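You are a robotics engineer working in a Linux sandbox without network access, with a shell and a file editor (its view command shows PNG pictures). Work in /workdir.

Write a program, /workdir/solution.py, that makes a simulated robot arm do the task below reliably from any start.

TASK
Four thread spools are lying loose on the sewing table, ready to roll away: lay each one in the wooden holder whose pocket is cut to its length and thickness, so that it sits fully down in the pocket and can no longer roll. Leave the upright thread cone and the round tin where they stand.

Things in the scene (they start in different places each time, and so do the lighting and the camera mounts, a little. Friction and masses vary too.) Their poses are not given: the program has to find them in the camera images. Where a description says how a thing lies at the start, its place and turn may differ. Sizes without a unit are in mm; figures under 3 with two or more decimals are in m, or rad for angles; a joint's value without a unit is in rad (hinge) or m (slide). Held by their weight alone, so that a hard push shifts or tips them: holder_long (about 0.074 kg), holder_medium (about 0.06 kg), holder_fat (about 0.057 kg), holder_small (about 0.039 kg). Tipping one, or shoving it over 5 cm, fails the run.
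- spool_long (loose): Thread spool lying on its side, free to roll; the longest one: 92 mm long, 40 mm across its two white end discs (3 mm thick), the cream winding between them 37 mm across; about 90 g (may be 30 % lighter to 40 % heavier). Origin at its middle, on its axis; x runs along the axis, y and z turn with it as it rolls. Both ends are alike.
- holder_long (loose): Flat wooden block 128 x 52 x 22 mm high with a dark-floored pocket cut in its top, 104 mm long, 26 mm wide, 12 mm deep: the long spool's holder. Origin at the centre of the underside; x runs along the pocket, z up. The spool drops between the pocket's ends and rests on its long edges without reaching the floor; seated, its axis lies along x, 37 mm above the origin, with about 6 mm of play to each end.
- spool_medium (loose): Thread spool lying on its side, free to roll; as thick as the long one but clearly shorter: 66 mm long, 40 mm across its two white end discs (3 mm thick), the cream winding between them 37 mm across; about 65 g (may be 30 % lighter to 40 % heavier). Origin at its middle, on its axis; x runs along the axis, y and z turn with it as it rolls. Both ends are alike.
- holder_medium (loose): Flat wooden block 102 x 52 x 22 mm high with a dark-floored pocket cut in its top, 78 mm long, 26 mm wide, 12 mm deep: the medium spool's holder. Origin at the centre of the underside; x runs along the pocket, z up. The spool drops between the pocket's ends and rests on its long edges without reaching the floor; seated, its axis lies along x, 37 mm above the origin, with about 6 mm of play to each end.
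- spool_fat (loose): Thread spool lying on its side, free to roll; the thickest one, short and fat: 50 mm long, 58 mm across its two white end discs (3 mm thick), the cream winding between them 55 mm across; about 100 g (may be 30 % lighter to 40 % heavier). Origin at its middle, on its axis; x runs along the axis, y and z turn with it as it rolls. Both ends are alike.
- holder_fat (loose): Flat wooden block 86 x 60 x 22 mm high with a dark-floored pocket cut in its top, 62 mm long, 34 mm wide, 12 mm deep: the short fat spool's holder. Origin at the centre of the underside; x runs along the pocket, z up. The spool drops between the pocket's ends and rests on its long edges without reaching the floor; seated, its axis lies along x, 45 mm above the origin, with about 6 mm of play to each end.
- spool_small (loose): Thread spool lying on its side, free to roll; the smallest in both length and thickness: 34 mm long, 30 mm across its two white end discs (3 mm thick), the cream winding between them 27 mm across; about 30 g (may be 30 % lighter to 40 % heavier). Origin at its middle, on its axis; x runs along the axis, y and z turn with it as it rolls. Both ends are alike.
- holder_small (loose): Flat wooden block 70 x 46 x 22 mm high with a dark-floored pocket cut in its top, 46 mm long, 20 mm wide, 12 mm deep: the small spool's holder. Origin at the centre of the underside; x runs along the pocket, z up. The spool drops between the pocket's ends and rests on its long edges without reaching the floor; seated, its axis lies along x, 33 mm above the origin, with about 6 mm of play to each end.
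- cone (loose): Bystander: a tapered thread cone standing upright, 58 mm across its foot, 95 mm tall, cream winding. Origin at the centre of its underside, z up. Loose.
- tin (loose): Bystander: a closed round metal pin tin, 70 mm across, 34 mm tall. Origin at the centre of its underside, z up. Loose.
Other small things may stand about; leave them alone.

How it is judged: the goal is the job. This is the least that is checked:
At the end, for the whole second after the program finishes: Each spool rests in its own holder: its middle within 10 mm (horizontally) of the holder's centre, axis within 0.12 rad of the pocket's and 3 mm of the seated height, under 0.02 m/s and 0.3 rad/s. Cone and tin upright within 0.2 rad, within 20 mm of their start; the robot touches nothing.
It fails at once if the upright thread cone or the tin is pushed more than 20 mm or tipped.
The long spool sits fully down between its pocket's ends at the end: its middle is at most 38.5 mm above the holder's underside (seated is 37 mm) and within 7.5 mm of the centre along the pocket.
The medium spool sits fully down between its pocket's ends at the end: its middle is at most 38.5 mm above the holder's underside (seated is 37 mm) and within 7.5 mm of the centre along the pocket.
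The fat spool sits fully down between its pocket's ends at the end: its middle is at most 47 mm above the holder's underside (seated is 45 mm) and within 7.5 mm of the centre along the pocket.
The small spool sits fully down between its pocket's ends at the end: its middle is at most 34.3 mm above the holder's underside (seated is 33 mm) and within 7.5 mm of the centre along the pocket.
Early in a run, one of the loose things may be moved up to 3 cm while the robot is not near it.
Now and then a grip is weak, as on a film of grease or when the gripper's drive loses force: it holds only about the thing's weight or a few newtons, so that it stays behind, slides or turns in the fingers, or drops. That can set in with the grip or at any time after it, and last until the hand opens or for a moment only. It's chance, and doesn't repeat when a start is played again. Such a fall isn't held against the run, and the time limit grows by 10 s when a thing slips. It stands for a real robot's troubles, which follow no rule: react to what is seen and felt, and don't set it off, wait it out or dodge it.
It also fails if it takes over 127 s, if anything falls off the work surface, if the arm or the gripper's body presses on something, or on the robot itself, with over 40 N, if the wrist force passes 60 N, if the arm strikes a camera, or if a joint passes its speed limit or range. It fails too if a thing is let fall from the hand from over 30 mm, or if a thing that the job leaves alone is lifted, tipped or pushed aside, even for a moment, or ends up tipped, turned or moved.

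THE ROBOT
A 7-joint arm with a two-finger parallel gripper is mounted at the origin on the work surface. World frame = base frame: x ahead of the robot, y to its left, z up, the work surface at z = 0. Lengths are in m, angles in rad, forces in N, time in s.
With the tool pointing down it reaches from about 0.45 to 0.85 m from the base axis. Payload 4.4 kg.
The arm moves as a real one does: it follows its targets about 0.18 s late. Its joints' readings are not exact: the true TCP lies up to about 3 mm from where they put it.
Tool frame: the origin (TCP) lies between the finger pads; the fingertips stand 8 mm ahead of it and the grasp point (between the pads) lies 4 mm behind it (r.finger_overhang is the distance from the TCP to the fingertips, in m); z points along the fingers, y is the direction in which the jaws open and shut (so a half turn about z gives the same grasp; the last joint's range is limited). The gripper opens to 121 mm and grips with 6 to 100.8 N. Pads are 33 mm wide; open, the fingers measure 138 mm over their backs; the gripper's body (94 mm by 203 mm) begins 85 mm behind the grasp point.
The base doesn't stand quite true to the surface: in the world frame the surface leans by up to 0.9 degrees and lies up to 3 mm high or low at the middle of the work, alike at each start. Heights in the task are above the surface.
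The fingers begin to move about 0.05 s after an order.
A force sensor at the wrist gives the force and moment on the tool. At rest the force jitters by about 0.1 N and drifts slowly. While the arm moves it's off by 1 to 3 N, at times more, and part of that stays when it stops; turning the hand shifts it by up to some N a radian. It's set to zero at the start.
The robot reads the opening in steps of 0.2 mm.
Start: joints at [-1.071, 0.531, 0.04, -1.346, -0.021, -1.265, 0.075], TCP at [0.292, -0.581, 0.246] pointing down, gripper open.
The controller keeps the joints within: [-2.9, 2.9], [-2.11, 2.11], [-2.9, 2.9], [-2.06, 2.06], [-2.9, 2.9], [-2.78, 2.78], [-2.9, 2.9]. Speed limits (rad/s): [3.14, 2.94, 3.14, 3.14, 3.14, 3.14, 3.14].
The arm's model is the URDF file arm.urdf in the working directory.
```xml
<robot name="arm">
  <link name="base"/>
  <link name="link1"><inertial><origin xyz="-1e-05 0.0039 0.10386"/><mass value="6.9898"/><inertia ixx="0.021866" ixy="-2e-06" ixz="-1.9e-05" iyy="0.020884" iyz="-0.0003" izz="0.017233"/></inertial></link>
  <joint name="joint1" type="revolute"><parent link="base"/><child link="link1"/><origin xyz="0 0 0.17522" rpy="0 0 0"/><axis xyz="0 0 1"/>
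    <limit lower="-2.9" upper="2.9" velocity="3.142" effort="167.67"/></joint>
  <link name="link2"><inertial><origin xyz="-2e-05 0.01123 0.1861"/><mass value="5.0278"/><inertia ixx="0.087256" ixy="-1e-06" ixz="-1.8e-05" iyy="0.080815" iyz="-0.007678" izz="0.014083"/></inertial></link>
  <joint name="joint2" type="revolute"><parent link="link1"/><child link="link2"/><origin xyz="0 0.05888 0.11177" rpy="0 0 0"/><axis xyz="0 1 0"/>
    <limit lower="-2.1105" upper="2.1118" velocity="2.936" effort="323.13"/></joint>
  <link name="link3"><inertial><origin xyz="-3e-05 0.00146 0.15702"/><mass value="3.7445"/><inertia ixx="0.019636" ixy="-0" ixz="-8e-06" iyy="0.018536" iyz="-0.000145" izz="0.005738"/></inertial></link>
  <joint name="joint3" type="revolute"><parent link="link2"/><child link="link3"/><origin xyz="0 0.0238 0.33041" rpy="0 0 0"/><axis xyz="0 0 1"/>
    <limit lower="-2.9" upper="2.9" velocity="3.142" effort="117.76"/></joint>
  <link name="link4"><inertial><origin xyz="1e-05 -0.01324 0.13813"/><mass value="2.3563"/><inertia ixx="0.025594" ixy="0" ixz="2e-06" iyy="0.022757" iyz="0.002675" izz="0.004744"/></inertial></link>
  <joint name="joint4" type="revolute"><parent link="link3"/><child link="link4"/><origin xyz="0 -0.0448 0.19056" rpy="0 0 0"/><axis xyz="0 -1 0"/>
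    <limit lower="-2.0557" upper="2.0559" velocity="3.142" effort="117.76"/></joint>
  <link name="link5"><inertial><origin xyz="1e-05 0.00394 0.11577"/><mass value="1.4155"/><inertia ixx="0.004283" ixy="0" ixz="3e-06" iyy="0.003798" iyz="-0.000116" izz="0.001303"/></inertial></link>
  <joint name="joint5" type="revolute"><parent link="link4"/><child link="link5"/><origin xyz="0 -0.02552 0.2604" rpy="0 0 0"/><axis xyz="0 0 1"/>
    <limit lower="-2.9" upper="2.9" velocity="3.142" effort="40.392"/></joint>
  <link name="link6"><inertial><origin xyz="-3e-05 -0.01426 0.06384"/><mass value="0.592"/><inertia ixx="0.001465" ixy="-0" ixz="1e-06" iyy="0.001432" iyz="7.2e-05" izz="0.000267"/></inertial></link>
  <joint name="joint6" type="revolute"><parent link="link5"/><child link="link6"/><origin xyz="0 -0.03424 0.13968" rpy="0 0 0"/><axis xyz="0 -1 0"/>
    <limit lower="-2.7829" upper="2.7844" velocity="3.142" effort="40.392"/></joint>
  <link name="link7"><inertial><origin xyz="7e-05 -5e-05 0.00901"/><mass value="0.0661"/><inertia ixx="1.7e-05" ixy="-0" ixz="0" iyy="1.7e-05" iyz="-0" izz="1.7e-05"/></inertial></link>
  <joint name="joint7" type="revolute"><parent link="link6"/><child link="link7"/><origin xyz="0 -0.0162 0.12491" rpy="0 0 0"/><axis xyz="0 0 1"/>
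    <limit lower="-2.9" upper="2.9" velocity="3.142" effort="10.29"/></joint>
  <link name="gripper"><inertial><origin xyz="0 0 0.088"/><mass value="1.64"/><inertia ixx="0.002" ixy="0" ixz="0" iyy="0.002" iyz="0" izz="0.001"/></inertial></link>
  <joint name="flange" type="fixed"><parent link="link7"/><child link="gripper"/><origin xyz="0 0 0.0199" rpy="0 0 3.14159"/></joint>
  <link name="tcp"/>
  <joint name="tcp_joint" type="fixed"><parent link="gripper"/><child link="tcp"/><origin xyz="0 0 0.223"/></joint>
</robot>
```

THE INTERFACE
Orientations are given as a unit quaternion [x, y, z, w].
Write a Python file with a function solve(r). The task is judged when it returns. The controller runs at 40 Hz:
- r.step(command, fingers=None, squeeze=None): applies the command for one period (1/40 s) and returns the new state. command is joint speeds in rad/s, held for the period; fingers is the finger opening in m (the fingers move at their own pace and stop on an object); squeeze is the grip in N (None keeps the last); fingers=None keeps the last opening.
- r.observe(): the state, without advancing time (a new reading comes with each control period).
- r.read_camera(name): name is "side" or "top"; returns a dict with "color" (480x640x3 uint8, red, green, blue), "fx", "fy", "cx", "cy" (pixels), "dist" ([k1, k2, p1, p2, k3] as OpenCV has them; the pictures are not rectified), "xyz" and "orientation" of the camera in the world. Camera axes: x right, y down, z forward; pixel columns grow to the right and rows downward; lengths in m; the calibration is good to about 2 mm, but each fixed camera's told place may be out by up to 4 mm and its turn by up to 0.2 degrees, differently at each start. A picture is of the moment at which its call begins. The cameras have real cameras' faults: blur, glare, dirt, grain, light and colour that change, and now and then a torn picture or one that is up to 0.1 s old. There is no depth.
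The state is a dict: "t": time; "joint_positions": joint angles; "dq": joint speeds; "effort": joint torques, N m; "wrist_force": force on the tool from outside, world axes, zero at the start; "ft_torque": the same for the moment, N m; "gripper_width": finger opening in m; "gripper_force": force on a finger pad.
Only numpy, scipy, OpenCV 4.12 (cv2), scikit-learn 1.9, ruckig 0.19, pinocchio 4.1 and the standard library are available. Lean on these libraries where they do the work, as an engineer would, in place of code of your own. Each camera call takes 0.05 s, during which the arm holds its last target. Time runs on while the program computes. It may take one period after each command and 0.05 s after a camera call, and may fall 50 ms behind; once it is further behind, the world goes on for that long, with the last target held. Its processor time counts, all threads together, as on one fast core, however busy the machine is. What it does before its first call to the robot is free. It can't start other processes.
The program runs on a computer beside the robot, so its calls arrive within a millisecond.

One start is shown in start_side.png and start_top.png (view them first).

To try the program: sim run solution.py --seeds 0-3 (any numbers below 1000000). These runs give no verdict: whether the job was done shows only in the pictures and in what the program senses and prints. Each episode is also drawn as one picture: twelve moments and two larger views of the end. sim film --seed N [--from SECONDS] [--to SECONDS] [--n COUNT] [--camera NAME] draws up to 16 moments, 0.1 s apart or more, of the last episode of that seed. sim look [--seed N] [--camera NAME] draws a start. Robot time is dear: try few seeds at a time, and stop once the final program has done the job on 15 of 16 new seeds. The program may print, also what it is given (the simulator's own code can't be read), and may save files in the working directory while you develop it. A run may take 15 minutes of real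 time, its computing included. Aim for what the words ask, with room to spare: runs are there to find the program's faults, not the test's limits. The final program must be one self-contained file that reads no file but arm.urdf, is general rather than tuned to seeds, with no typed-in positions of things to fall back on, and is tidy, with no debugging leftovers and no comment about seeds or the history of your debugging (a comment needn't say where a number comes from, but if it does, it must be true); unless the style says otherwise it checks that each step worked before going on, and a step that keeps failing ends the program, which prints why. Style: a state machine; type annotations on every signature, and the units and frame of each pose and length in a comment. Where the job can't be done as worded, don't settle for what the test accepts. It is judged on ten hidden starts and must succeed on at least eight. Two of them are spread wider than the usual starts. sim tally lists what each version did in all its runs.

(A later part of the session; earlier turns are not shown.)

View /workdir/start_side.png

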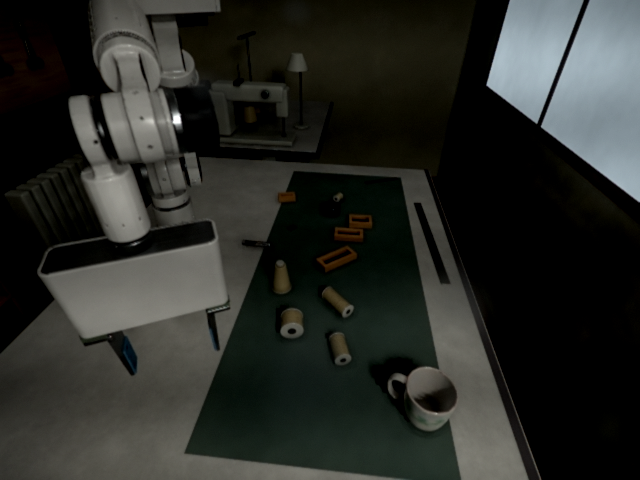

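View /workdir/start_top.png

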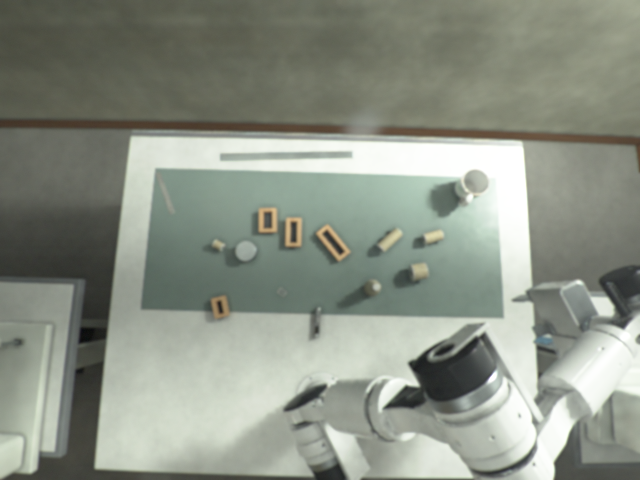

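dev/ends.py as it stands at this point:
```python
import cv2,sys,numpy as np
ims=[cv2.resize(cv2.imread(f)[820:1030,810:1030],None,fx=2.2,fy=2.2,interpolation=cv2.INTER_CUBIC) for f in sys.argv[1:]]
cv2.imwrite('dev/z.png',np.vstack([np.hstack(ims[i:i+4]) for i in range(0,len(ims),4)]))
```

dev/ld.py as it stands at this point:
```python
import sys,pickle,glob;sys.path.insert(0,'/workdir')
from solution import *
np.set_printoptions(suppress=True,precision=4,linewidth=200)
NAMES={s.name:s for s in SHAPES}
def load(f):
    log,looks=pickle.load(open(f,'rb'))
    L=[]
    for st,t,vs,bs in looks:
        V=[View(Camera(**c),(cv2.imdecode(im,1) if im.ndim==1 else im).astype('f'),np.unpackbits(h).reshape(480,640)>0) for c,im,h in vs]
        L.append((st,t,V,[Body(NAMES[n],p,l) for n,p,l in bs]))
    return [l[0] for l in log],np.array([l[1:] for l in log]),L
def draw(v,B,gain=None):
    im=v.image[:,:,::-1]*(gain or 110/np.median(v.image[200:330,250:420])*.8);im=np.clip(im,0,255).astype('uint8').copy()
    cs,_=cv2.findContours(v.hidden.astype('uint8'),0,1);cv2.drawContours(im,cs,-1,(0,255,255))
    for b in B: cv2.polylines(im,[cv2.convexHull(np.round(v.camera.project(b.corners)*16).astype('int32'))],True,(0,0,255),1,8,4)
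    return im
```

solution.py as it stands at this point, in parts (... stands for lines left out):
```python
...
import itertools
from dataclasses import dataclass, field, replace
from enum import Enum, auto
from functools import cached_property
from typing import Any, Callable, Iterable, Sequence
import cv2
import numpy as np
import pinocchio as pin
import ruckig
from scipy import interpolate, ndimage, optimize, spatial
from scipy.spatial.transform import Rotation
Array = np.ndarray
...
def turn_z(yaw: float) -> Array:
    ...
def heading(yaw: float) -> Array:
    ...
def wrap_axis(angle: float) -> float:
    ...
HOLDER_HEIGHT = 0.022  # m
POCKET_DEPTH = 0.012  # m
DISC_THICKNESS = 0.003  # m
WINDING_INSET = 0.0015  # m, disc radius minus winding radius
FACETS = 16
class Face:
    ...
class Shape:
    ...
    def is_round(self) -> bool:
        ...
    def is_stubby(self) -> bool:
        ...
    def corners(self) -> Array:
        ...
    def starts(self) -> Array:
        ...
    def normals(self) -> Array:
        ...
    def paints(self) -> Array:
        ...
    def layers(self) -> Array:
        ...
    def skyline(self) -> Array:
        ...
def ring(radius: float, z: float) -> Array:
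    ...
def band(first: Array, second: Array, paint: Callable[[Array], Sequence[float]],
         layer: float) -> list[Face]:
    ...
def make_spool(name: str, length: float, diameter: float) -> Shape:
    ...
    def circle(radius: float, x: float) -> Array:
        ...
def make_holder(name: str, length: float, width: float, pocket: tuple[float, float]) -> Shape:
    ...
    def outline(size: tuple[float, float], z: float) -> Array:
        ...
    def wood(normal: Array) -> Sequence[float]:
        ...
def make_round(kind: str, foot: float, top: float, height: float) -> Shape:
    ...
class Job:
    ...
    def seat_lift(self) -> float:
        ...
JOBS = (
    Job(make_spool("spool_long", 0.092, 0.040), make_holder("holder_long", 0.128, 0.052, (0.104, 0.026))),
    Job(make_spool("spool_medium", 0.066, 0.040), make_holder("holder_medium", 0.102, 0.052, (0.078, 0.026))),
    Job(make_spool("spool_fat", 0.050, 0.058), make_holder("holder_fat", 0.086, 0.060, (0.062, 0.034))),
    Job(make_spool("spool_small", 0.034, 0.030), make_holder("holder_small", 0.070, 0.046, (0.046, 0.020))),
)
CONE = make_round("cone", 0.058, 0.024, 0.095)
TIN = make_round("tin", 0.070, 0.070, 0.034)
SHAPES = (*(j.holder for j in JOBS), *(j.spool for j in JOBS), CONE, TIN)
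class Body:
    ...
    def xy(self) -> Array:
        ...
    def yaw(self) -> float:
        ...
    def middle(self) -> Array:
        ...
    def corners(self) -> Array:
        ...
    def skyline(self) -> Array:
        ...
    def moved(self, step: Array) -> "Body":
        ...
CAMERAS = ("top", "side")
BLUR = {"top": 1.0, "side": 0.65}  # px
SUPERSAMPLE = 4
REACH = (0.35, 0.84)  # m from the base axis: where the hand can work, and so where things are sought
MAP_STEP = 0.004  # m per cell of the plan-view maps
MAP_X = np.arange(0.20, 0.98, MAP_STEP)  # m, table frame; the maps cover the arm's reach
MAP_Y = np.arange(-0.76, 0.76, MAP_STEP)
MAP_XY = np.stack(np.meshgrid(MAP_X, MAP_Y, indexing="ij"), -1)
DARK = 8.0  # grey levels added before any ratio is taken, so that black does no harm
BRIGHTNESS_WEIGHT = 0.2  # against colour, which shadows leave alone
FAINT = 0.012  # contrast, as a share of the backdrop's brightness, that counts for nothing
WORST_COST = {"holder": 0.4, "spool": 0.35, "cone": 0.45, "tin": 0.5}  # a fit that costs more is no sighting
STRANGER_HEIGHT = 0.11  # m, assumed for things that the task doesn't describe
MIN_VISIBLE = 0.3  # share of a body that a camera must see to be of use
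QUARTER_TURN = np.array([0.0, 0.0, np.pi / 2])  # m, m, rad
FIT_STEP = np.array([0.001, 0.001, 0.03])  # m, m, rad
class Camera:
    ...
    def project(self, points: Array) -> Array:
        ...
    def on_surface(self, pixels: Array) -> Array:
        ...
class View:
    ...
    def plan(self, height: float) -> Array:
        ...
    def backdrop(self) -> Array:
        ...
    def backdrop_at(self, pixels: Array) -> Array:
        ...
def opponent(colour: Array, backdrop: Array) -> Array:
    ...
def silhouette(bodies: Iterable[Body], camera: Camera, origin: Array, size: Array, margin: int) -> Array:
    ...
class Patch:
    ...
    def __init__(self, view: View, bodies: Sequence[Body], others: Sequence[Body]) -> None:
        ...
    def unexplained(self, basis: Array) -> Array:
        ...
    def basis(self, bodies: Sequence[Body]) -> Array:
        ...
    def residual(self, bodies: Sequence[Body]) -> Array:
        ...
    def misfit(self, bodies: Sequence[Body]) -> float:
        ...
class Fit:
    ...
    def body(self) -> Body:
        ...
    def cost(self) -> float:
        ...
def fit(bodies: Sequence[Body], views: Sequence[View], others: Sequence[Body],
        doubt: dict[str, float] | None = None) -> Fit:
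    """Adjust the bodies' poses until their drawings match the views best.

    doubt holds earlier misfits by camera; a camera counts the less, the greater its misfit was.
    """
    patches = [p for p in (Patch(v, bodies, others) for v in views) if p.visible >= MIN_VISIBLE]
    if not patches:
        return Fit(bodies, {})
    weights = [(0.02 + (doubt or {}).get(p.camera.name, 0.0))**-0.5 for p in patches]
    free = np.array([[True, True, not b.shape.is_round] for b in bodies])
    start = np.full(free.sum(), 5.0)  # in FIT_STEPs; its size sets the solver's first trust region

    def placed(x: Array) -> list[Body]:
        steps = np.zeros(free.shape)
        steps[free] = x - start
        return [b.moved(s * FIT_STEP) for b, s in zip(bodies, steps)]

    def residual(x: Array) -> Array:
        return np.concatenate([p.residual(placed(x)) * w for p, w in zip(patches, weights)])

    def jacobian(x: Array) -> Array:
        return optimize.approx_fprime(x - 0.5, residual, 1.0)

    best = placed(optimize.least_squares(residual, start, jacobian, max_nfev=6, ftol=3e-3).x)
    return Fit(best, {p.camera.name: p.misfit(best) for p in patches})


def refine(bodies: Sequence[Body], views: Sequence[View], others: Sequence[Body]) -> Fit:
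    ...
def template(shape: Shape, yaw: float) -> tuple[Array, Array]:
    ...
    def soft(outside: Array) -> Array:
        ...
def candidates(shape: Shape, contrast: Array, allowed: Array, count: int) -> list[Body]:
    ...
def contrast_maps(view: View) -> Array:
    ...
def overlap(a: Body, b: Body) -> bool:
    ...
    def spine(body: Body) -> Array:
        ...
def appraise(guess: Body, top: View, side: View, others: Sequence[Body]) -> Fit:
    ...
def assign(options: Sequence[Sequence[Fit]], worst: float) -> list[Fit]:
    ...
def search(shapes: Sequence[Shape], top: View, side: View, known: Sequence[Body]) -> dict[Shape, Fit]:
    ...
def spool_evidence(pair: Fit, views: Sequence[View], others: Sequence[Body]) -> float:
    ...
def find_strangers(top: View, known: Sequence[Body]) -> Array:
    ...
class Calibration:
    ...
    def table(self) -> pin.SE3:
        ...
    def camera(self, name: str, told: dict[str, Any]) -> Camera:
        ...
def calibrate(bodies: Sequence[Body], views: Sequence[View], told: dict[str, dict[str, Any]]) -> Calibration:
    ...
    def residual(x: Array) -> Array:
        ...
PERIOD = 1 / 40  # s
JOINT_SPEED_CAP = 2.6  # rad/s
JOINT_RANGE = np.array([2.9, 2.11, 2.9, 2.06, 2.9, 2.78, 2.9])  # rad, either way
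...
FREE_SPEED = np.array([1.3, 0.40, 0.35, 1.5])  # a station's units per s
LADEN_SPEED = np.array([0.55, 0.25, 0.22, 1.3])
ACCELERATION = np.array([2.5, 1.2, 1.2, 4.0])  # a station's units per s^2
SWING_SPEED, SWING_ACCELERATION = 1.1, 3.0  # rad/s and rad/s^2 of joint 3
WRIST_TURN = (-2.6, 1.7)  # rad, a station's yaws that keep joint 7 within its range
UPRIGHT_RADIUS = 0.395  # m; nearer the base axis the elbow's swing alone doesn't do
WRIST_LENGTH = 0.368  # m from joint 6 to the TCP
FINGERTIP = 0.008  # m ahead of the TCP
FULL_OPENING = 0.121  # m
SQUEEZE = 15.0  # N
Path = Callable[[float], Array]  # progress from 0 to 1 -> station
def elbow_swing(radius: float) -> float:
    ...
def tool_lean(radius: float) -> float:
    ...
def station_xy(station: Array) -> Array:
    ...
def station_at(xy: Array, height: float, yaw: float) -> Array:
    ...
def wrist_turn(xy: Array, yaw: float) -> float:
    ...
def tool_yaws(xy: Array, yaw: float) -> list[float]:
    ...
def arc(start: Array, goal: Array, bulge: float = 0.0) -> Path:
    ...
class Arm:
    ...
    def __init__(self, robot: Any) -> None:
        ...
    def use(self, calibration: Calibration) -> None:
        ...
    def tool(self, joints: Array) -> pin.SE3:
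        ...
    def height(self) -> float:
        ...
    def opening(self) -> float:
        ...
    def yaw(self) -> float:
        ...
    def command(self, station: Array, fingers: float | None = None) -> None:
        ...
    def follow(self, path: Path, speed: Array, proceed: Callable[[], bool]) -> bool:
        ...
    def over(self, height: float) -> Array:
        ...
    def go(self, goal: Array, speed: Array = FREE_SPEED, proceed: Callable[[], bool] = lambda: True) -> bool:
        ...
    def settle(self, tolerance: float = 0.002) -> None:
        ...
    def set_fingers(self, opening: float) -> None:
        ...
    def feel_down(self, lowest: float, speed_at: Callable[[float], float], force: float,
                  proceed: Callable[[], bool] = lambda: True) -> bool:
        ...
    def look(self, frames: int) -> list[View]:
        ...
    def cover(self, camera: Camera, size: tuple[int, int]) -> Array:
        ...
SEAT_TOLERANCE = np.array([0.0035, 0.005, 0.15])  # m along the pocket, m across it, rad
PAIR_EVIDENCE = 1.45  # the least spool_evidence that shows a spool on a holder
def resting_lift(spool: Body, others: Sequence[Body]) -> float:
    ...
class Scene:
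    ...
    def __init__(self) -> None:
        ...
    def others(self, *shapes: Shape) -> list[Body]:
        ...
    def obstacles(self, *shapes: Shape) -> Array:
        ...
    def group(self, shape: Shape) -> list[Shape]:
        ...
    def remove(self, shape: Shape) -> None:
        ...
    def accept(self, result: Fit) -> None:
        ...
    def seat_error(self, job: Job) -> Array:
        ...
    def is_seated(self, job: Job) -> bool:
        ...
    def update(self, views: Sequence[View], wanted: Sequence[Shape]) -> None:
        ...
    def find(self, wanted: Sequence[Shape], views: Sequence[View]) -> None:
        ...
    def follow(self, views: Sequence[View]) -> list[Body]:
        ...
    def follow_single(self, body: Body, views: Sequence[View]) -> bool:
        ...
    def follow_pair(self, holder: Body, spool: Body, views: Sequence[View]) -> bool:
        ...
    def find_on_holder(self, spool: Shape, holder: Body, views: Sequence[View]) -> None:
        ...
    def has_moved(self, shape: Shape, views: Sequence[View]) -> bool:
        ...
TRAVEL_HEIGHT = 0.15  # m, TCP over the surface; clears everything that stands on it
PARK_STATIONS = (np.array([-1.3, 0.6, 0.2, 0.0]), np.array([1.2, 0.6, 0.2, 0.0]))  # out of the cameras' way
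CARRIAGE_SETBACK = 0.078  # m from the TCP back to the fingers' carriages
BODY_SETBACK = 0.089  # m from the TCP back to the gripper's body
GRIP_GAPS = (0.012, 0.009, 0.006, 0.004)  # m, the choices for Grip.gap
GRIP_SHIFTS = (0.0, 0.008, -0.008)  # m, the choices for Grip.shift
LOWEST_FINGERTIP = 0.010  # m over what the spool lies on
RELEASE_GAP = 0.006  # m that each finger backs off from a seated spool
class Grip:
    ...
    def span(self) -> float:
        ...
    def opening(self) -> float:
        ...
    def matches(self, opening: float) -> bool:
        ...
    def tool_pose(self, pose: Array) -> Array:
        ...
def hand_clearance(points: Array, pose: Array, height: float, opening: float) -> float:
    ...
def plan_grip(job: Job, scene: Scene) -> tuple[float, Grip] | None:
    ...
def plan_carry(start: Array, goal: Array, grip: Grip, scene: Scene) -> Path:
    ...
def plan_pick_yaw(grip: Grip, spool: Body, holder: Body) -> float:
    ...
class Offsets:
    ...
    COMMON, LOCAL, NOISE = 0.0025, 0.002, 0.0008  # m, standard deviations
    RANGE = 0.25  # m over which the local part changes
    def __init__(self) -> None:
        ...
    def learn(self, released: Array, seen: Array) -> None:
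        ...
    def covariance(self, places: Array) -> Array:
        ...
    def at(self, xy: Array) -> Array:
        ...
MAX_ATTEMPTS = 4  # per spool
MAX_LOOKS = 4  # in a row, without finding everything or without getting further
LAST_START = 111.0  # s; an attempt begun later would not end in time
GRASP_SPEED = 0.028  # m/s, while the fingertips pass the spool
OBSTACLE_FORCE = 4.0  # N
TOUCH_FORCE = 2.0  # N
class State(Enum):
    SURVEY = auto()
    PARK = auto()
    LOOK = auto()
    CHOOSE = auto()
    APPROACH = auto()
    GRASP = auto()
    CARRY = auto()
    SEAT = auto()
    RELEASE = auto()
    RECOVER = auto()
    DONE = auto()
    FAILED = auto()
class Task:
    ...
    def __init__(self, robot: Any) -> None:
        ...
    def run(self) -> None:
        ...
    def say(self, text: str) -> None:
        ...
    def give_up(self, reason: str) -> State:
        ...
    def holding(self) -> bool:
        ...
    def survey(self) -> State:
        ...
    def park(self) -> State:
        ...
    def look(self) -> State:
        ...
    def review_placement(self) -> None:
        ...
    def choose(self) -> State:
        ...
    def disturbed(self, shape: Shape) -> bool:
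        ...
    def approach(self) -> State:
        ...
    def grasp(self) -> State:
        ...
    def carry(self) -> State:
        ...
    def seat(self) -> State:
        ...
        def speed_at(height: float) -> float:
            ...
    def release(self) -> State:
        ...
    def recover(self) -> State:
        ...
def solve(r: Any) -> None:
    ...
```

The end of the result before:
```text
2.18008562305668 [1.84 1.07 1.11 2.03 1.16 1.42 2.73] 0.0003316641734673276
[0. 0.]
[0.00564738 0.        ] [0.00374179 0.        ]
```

```bash
cd /workdir; sim run solution.py --seeds 200-207 | grep -v "Holding .* ends\|printed:\|drawn"; python dev/ends.py pics/film_*_20[0-7].png
```

View /workdir/dev/z.png

```text
seed 200: ran (67.98 s, 6.33 s of it while the program computed)
  peaks (forces smoothed over 0.04 s; joint_speed as a share of its limit): {'wrist_N': 3.88, 'joint_speed': 0.56}
    [ 13.6 s] holder_medium may have moved.
    [ 26.5 s] spool_medium is seated: +1.6 mm along, -0.8 mm across, -0.01 rad.
    [ 38.7 s] spool_fat is seated: +0.7 mm along, -1.1 mm across, -0.04 rad.
    [ 52.3 s] spool_small is seated: +0.1 mm along, +4.6 mm across, -0.00 rad.
    [ 66.7 s] spool_long is seated: -1.3 mm along, -1.2 mm across, -0.01 rad.
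    [ 66.7 s] All four spools are seated.
seed 201: ran (63.04 s, 4.97 s of it while the program computed)
  peaks (forces smoothed over 0.04 s; joint_speed as a share of its limit): {'wrist_N': 4.29, 'joint_speed': 0.52}
    [ 18.1 s] spool_long is seated: +1.2 mm along, +1.3 mm across, -0.02 rad.
    [ 31.9 s] spool_medium is seated: +3.4 mm along, -0.1 mm across, -0.00 rad.
    [ 46.5 s] spool_fat is seated: +1.9 mm along, +0.4 mm across, -0.01 rad.
    [ 61.7 s] spool_small is seated: -0.3 mm along, -1.2 mm across, +0.03 rad.
    [ 61.7 s] All four spools are seated.
seed 202: ran (62.4 s, 5.17 s of it while the program computed)
  peaks (forces smoothed over 0.04 s; joint_speed as a share of its limit): {'wrist_N': 3.97, 'joint_speed': 0.5}
    [ 19.2 s] spool_long is seated: -1.0 mm along, +1.1 mm across, +0.02 rad.
    [ 33.6 s] spool_fat is seated: +2.4 mm along, +0.6 mm across, +0.01 rad.
    [ 48.5 s] spool_small is seated: +1.5 mm along, +0.7 mm across, +0.01 rad.
    [ 61.1 s] spool_medium is seated: +2.3 mm along, -1.6 mm across, -0.02 rad.
    [ 61.1 s] All four spools are seated.
seed 203: ran (64.01 s, 5.58 s of it while the program computed)
  peaks (forces smoothed over 0.04 s; joint_speed as a share of its limit): {'wrist_N': 3.55, 'joint_speed': 0.5}
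    [  5.9 s] spool_long may have moved.
    [ 21.7 s] spool_long is seated: -2.3 mm along, +0.9 mm across, +0.01 rad.
    [ 34.6 s] spool_medium is seated: -1.4 mm along, -0.7 mm across, -0.01 rad.
    [ 47.7 s] spool_fat is seated: -0.2 mm along, +0.5 mm across, -0.02 rad.
    [ 62.7 s] spool_small is seated: +0.5 mm along, -0.7 mm across, -0.02 rad.
    [ 62.7 s] All four spools are seated.
seed 204: ran (67.77 s, 5.74 s of it while the program computed)
  peaks (forces smoothed over 0.04 s; joint_speed as a share of its limit): {'wrist_N': 3.96, 'joint_speed': 0.5}
    [ 16.6 s] spool_long is seated: +1.5 mm along, -1.4 mm across, +0.02 rad.
    [ 22.6 s] spool_medium has slipped out.
    [ 39.8 s] spool_fat is seated: +0.1 mm along, +1.8 mm across, +0.01 rad.
    [ 53.3 s] spool_small is seated: +0.6 mm along, +0.9 mm across, +0.00 rad.
    [ 66.5 s] spool_medium is seated: +0.4 mm along, +1.9 mm across, -0.01 rad.
    [ 66.5 s] All four spools are seated.
seed 205: ran (62.78 s, 5.03 s of it while the program computed)
  peaks (forces smoothed over 0.04 s; joint_speed as a share of its limit): {'wrist_N': 5.42, 'joint_speed': 0.51}
    [ 18.2 s] spool_long is seated: +2.9 mm along, -1.5 mm across, -0.03 rad.
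    [ 33.9 s] spool_medium is seated: +1.7 mm along, +1.1 mm across, -0.00 rad.
    [ 46.9 s] spool_small is seated: -0.1 mm along, +0.2 mm across, +0.02 rad.
    [ 61.5 s] spool_fat is seated: +2.9 mm along, +2.9 mm across, +0.02 rad.
    [ 61.5 s] All four spools are seated.
seed 206: ran (73.81 s, 6.01 s of it while the program computed)
  peaks (forces smoothed over 0.04 s; joint_speed as a share of its limit): {'wrist_N': 3.49, 'joint_speed': 0.48}
    [ 10.4 s] spool_long has slipped out.
    [ 29.6 s] spool_fat is seated: +0.1 mm along, -0.9 mm across, -0.01 rad.
    [ 45.5 s] spool_small is seated: -2.5 mm along, +0.2 mm across, +0.01 rad.
    [ 58.9 s] spool_medium is seated: +2.3 mm along, +2.7 mm across, -0.00 rad.
    [ 72.5 s] spool_long is seated: +0.2 mm along, +1.1 mm across, +0.01 rad.
    [ 72.5 s] All four spools are seated.
seed 207: ran (117.33 s, 8.38 s of it while the program computed)
  peaks (forces smoothed over 0.04 s; joint_speed as a share of its limit): {'wrist_N': 4.25, 'joint_speed': 0.54}
    [ 16.6 s] spool_long is not seated: +7.3 mm along, -6.7 mm across, +0.02 rad.
    [ 30.6 s] spool_medium is not seated: -0.3 mm along, +8.2 mm across, +0.04 rad.
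    [ 46.8 s] spool_fat is not seated: -4.0 mm along, -1.6 mm across, +0.03 rad.
    [ 59.7 s] spool_small is seated: +0.9 mm along, +0.9 mm across, +0.02 rad.
    [ 70.5 s] spool_long is seated: -1.0 mm along, -2.2 mm across, -0.01 rad.
    [ 82.0 s] spool_medium is not seated: -0.6 mm along, +7.4 mm across, +0.04 rad.
    [ 93.9 s] spool_fat is seated: +0.4 mm along, -2.2 mm across, +0.04 rad.
    [104.6 s] spool_long is seated: -0.0 mm along, -2.3 mm across, -0.01 rad.
    [116.0 s] spool_medium is not seated: +0.1 mm along, +7.5 mm across, +0.03 rad.
    [116.0 s] Giving up: no time left for spool_long, spool_medium.
8 run
```

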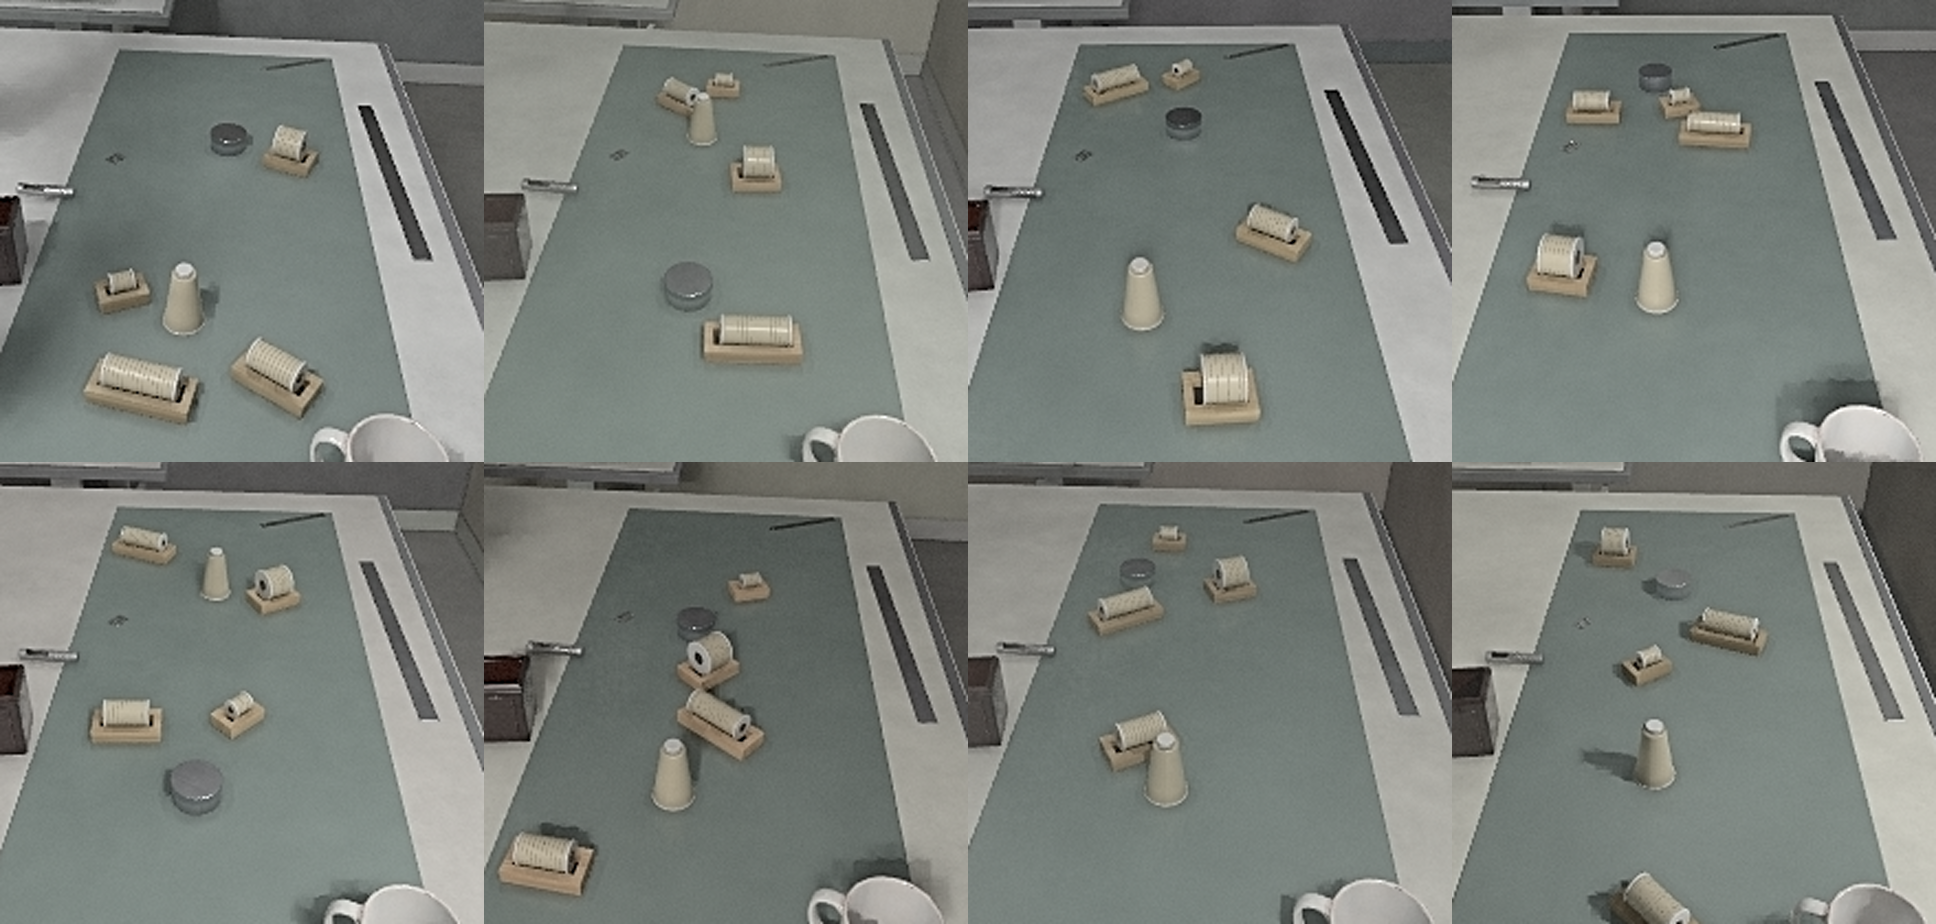

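```bash
cd /workdir; mv data/r* data/old; sed 's/^LAST_START = .*/LAST_START=55/' dev/debug.py > dev/debug_s.py; sim run dev/debug_s.py --seeds 207 | grep -v Holding; cat > dev/a12.py <<'E'
from ld import *
S,A,L=load(glob.glob('data/r*')[0]);L=[l for l in L if l[0]=='LOOK'];st,t,V,B=L[-1];D={b.shape:b for b in B};rows=[[],[],[]]
for j in JOBS:
    P=[D[j.holder],D[j.spool]];O=[b for b in B if b not in P];out=''
    for vs in (V,V[:1],V[1:]):
        r=refine(P,vs,O);r=refine(r.bodies,vs,O);h,s=r.bodies
        out+=' | %s %s'%((np.r_[(s.xy-h.xy)@turn_z(h.yaw)[:2,:2]]*1000).round(1),{k:round(v,2) for k,v in r.misfit.items()})
        if len(vs)==2:R=r
    print(j.spool.name.ljust(13),out)
    for v in V:
        c=v.camera.project(P[1].middle).astype(int);im=v.image[c[1]-22:c[1]+26,c[0]-24:c[0]+24,::-1];im=cv2.resize(np.clip(im*230/im.max(),0,255).astype('uint8'),None,fx=5,fy=5,interpolation=cv2.INTER_CUBIC);rows[0].append(im.copy())
        for b in R.bodies:cv2.polylines(im,[cv2.convexHull(((v.camera.project(b.corners)-c+[24.5,22.5])*5).astype('int32'))],True,(0,0,255))
        rows[1].append(im)
        p=Patch(v,R.bodies,[]);f=np.zeros((*p.used.shape,3));f[p.used]=p.target;rows[2].append(cv2.resize(np.clip(f[...,0]*200/f[...,0].max()+40,0,255).astype('uint8'),(240,240))[...,None].repeat(3,2))
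cv2.imwrite('dev/z.png',np.vstack([np.hstack(r) for r in rows]))
E
python dev/a12.py
```

View /workdir/dev/z.png

```text
seed 207: ran (61.73 s, 6.22 s of it while the program computed)
  peaks (forces smoothed over 0.04 s; joint_speed as a share of its limit): {'wrist_N': 4.03, 'joint_speed': 0.54}
  printed:
    cal [ 0.0002  0.004  -0.0033]
       costs hl 0.05 hm 0.05 hf 0.05 hs 0.04 sl 0.04 sm 0.05 sf 0.04 ss 0.05 cc 0.20 tt 0.19
       plan spool_long True 0.012 0.0 merit 0.0170 [ 0.7055 -0.0388  1.806 ]
       held 0.0919 F 15.0 carry h 0.062 minF 15.0 touch -0.8 mm w 0.0919
    [ 17.1 s] spool_long is not seated: +7.3 mm along, -4.0 mm across, +0.01 rad.
       >> holder [0.619 0.099 2.806] r 0.63 moved [-0.3 -2. ] rel-spool along -7.0 used 0.0 toolyaw 1.24
       costs hl 0.10 hm 0.05 hf 0.05 hs 0.04 sl 0.10 sm 0.05 sf 0.04 ss 0.05 cc 0.18 tt 0.22
       plan spool_medium True 0.012 0.0 merit 0.0170 [0.4531 0.1968 2.1674]
       held 0.0661 F 15.0 carry h 0.097 minF 15.0 touch +0.3 mm w 0.0661
    [ 31.2 s] spool_medium is not seated: -0.2 mm along, +8.2 mm across, +0.03 rad.
       >> holder [ 0.523 -0.461  2.354] r 0.70 moved [ 0.1 -4. ] rel-spool along -3.7 used -3.8 toolyaw 0.78
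       costs hl 0.10 hm 0.16 hf 0.05 hs 0.03 sl 0.10 sm 0.16 sf 0.04 ss 0.04 cc 0.20 tt 0.19
       plan spool_fat True 0.012 0.0 merit 0.0170 [ 0.3829 -0.2183  1.3995]
       held 0.0499 F 15.0 carry h 0.106 minF 15.0 touch -1.9 mm w 0.0499
    [ 47.4 s] spool_fat is not seated: -3.7 mm along, -2.1 mm across, +0.04 rad.
       >> holder [ 0.385  0.388 -0.048] r 0.55 moved [0.6 1.4] rel-spool along 7.9 used 4.7 toolyaw -1.62
       costs hl 0.10 hm 0.15 hf 0.10 hs 0.04 sl 0.10 sm 0.15 sf 0.10 ss 0.04 cc 0.19 tt 0.19
       plan spool_small True 0.012 0.0 merit 0.0170 [0.5861 0.3868 2.6823]
       held 0.0343 F 14.9 carry h 0.095 minF 14.9 touch +3.1 mm w 0.0343
    [ 60.4 s] spool_small is seated: +1.0 mm along, +0.7 mm across, +0.04 rad.
       >> holder [0.479 0.004 0.645] r 0.48 moved [-0.6  1.1] rel-spool along 4.3 used 4.7 toolyaw -0.93
       costs hl 0.09 hm 0.15 hf 0.11 hs 0.08 sl 0.09 sm 0.15 sf 0.11 ss 0.08 cc 0.20 tt 0.20
    [ 60.4 s] Giving up: no time left for spool_long, spool_medium, spool_fat.
    /workdir/data/r2224417417.pkl
seed 207 drawn, picture: /workdir/pics/film_57_207.png
1 run
spool_long     | [ 7.3 -6.3] {'top': 0.04, 'side': 0.2} | [ 7.6 -6.2] {'top': 0.03} | [ 7.5 -7.6] {'side': 0.18}
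spool_medium   | [-0.6  9. ] {'top': 0.06, 'side': 0.31} | [1.3 1.1] {'top': 0.05} | [-0.6  9. ] {'side': 0.31}
spool_fat      | [-4.2 -2.2] {'top': 0.04, 'side': 0.23} | [-3.3 -1. ] {'top': 0.03} | [ -7.1 -13.3] {'side': 0.19}
spool_small    | [1.2 0.3] {'top': 0.04, 'side': 0.12} | [1.6 0.2] {'top': 0.03} | [-0.8 -0.7] {'side': 0.11}
```

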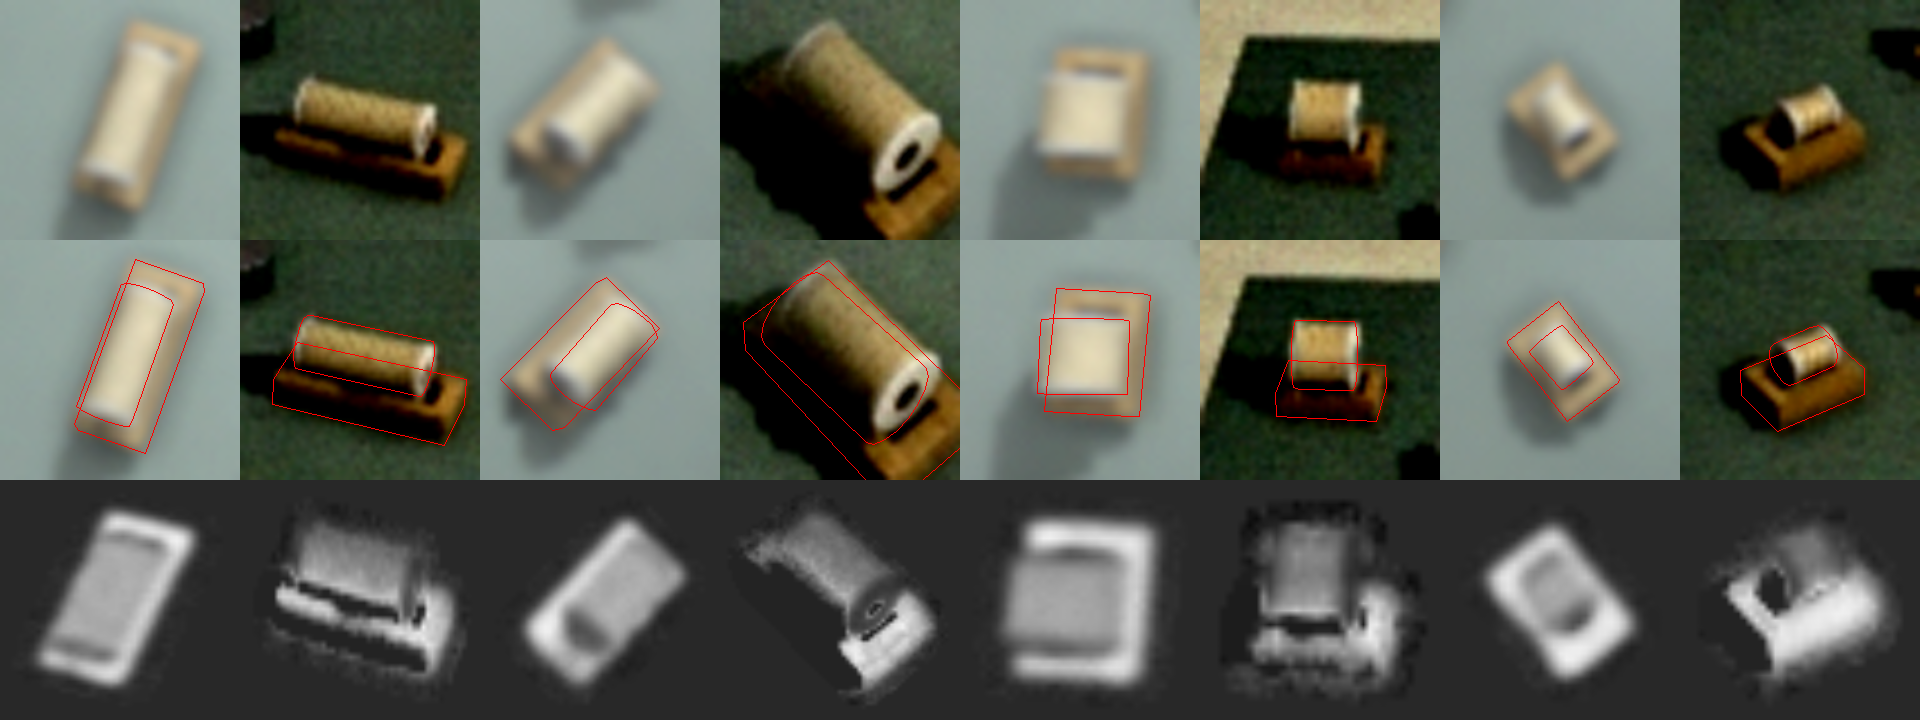

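```bash
cd /workdir; cp data/r* data/old/; cat > dev/a13.py <<'E'
from ld import *
import solution as so,inspect
cases=[]
for f in sorted(glob.glob('data/old/r*')):
    S,A,L=load(f);L=[l for l in L if l[0]=='LOOK'];st,t,V,B=L[-1];D={b.shape:b for b in B}
    for j in JOBS:
        if j.spool in D and D[j.spool].lift>0.01 and np.linalg.norm(D[j.spool].xy-D[j.holder].xy)<.012:
            cases.append((f[-8:-4],j,V,[D[j.holder],Body(j.spool,D[j.holder].pose,j.seat_lift)],[b for b in B if b.shape not in(j.spool,j.holder)]))
print(len(cases))
src=inspect.getsource(so.fit)
def run(label,sel=slice(None)):
    E=[]
    for n,j,V,P,O in cases:
        h,s=so.refine(P,V[sel],O).bodies;E.append([*(s.xy-h.xy)@turn_z(h.yaw)[:2,:2]*1e3,wrap_axis(s.yaw-h.yaw)])
    E=np.array(E);print(label,'across rms %.2f p95 %.1f max %.1f'%(np.sqrt((E[:,1]**2).mean()),np.percentile(abs(E[:,1]),95),abs(E[:,1]).max()),'along rms %.2f yaw max %.2f'%(np.sqrt((E[:,0]**2).mean()),abs(E[:,2]).max()));return E
b=run('base');t=run('top',slice(0,1))
old="(0.02 + (doubt or {}).get(p.camera.name, 0.0))**-0.5"
for lab,w in (('p1','(0.02+(doubt or {}).get(p.camera.name,0.0))**-1'),('p1 init','(0.02+p.misfit(bodies))**-1'),('p1 init c.05','(0.05+p.misfit(bodies))**-1'),('p1 init side.6','(0.03+p.misfit(bodies))**-1*(1 if p.camera.name=="top" else .6)'),('p1.5 init','(0.05+p.misfit(bodies))**-1.5')):
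    exec(src.replace(old,w),so.__dict__);e=run(lab);print('    along vs top rms %.2f max %.1f, vs base %.2f'%((e-t)[:,0].std(),abs(e-t)[:,0].max(),(e-b)[:,0].std()))
E
OMP_NUM_THREADS=1 python dev/a13.py
```

```text
45
base across rms 1.89 p95 3.2 max 7.6 along rms 1.95 yaw max 0.09
top across rms 1.74 p95 3.3 max 3.8 along rms 2.49 yaw max 0.08
p1 across rms 1.74 p95 3.7 max 6.2 along rms 2.14 yaw max 0.09
    along vs top rms 1.05 max 3.7, vs base 0.76
p1 init across rms 1.31 p95 2.9 max 3.6 along rms 2.08 yaw max 0.05
    along vs top rms 1.03 max 3.6, vs base 0.76
p1 init c.05 across rms 1.25 p95 2.8 max 3.5 along rms 2.03 yaw max 0.07
    along vs top rms 1.16 max 3.8, vs base 0.69
p1 init side.6 across rms 1.51 p95 2.9 max 4.1 along rms 2.18 yaw max 0.09
    along vs top rms 0.89 max 4.1, vs base 0.94
p1.5 init across rms 1.34 p95 2.9 max 3.7 along rms 2.05 yaw max 0.06
    along vs top rms 1.02 max 3.6, vs base 0.75
```

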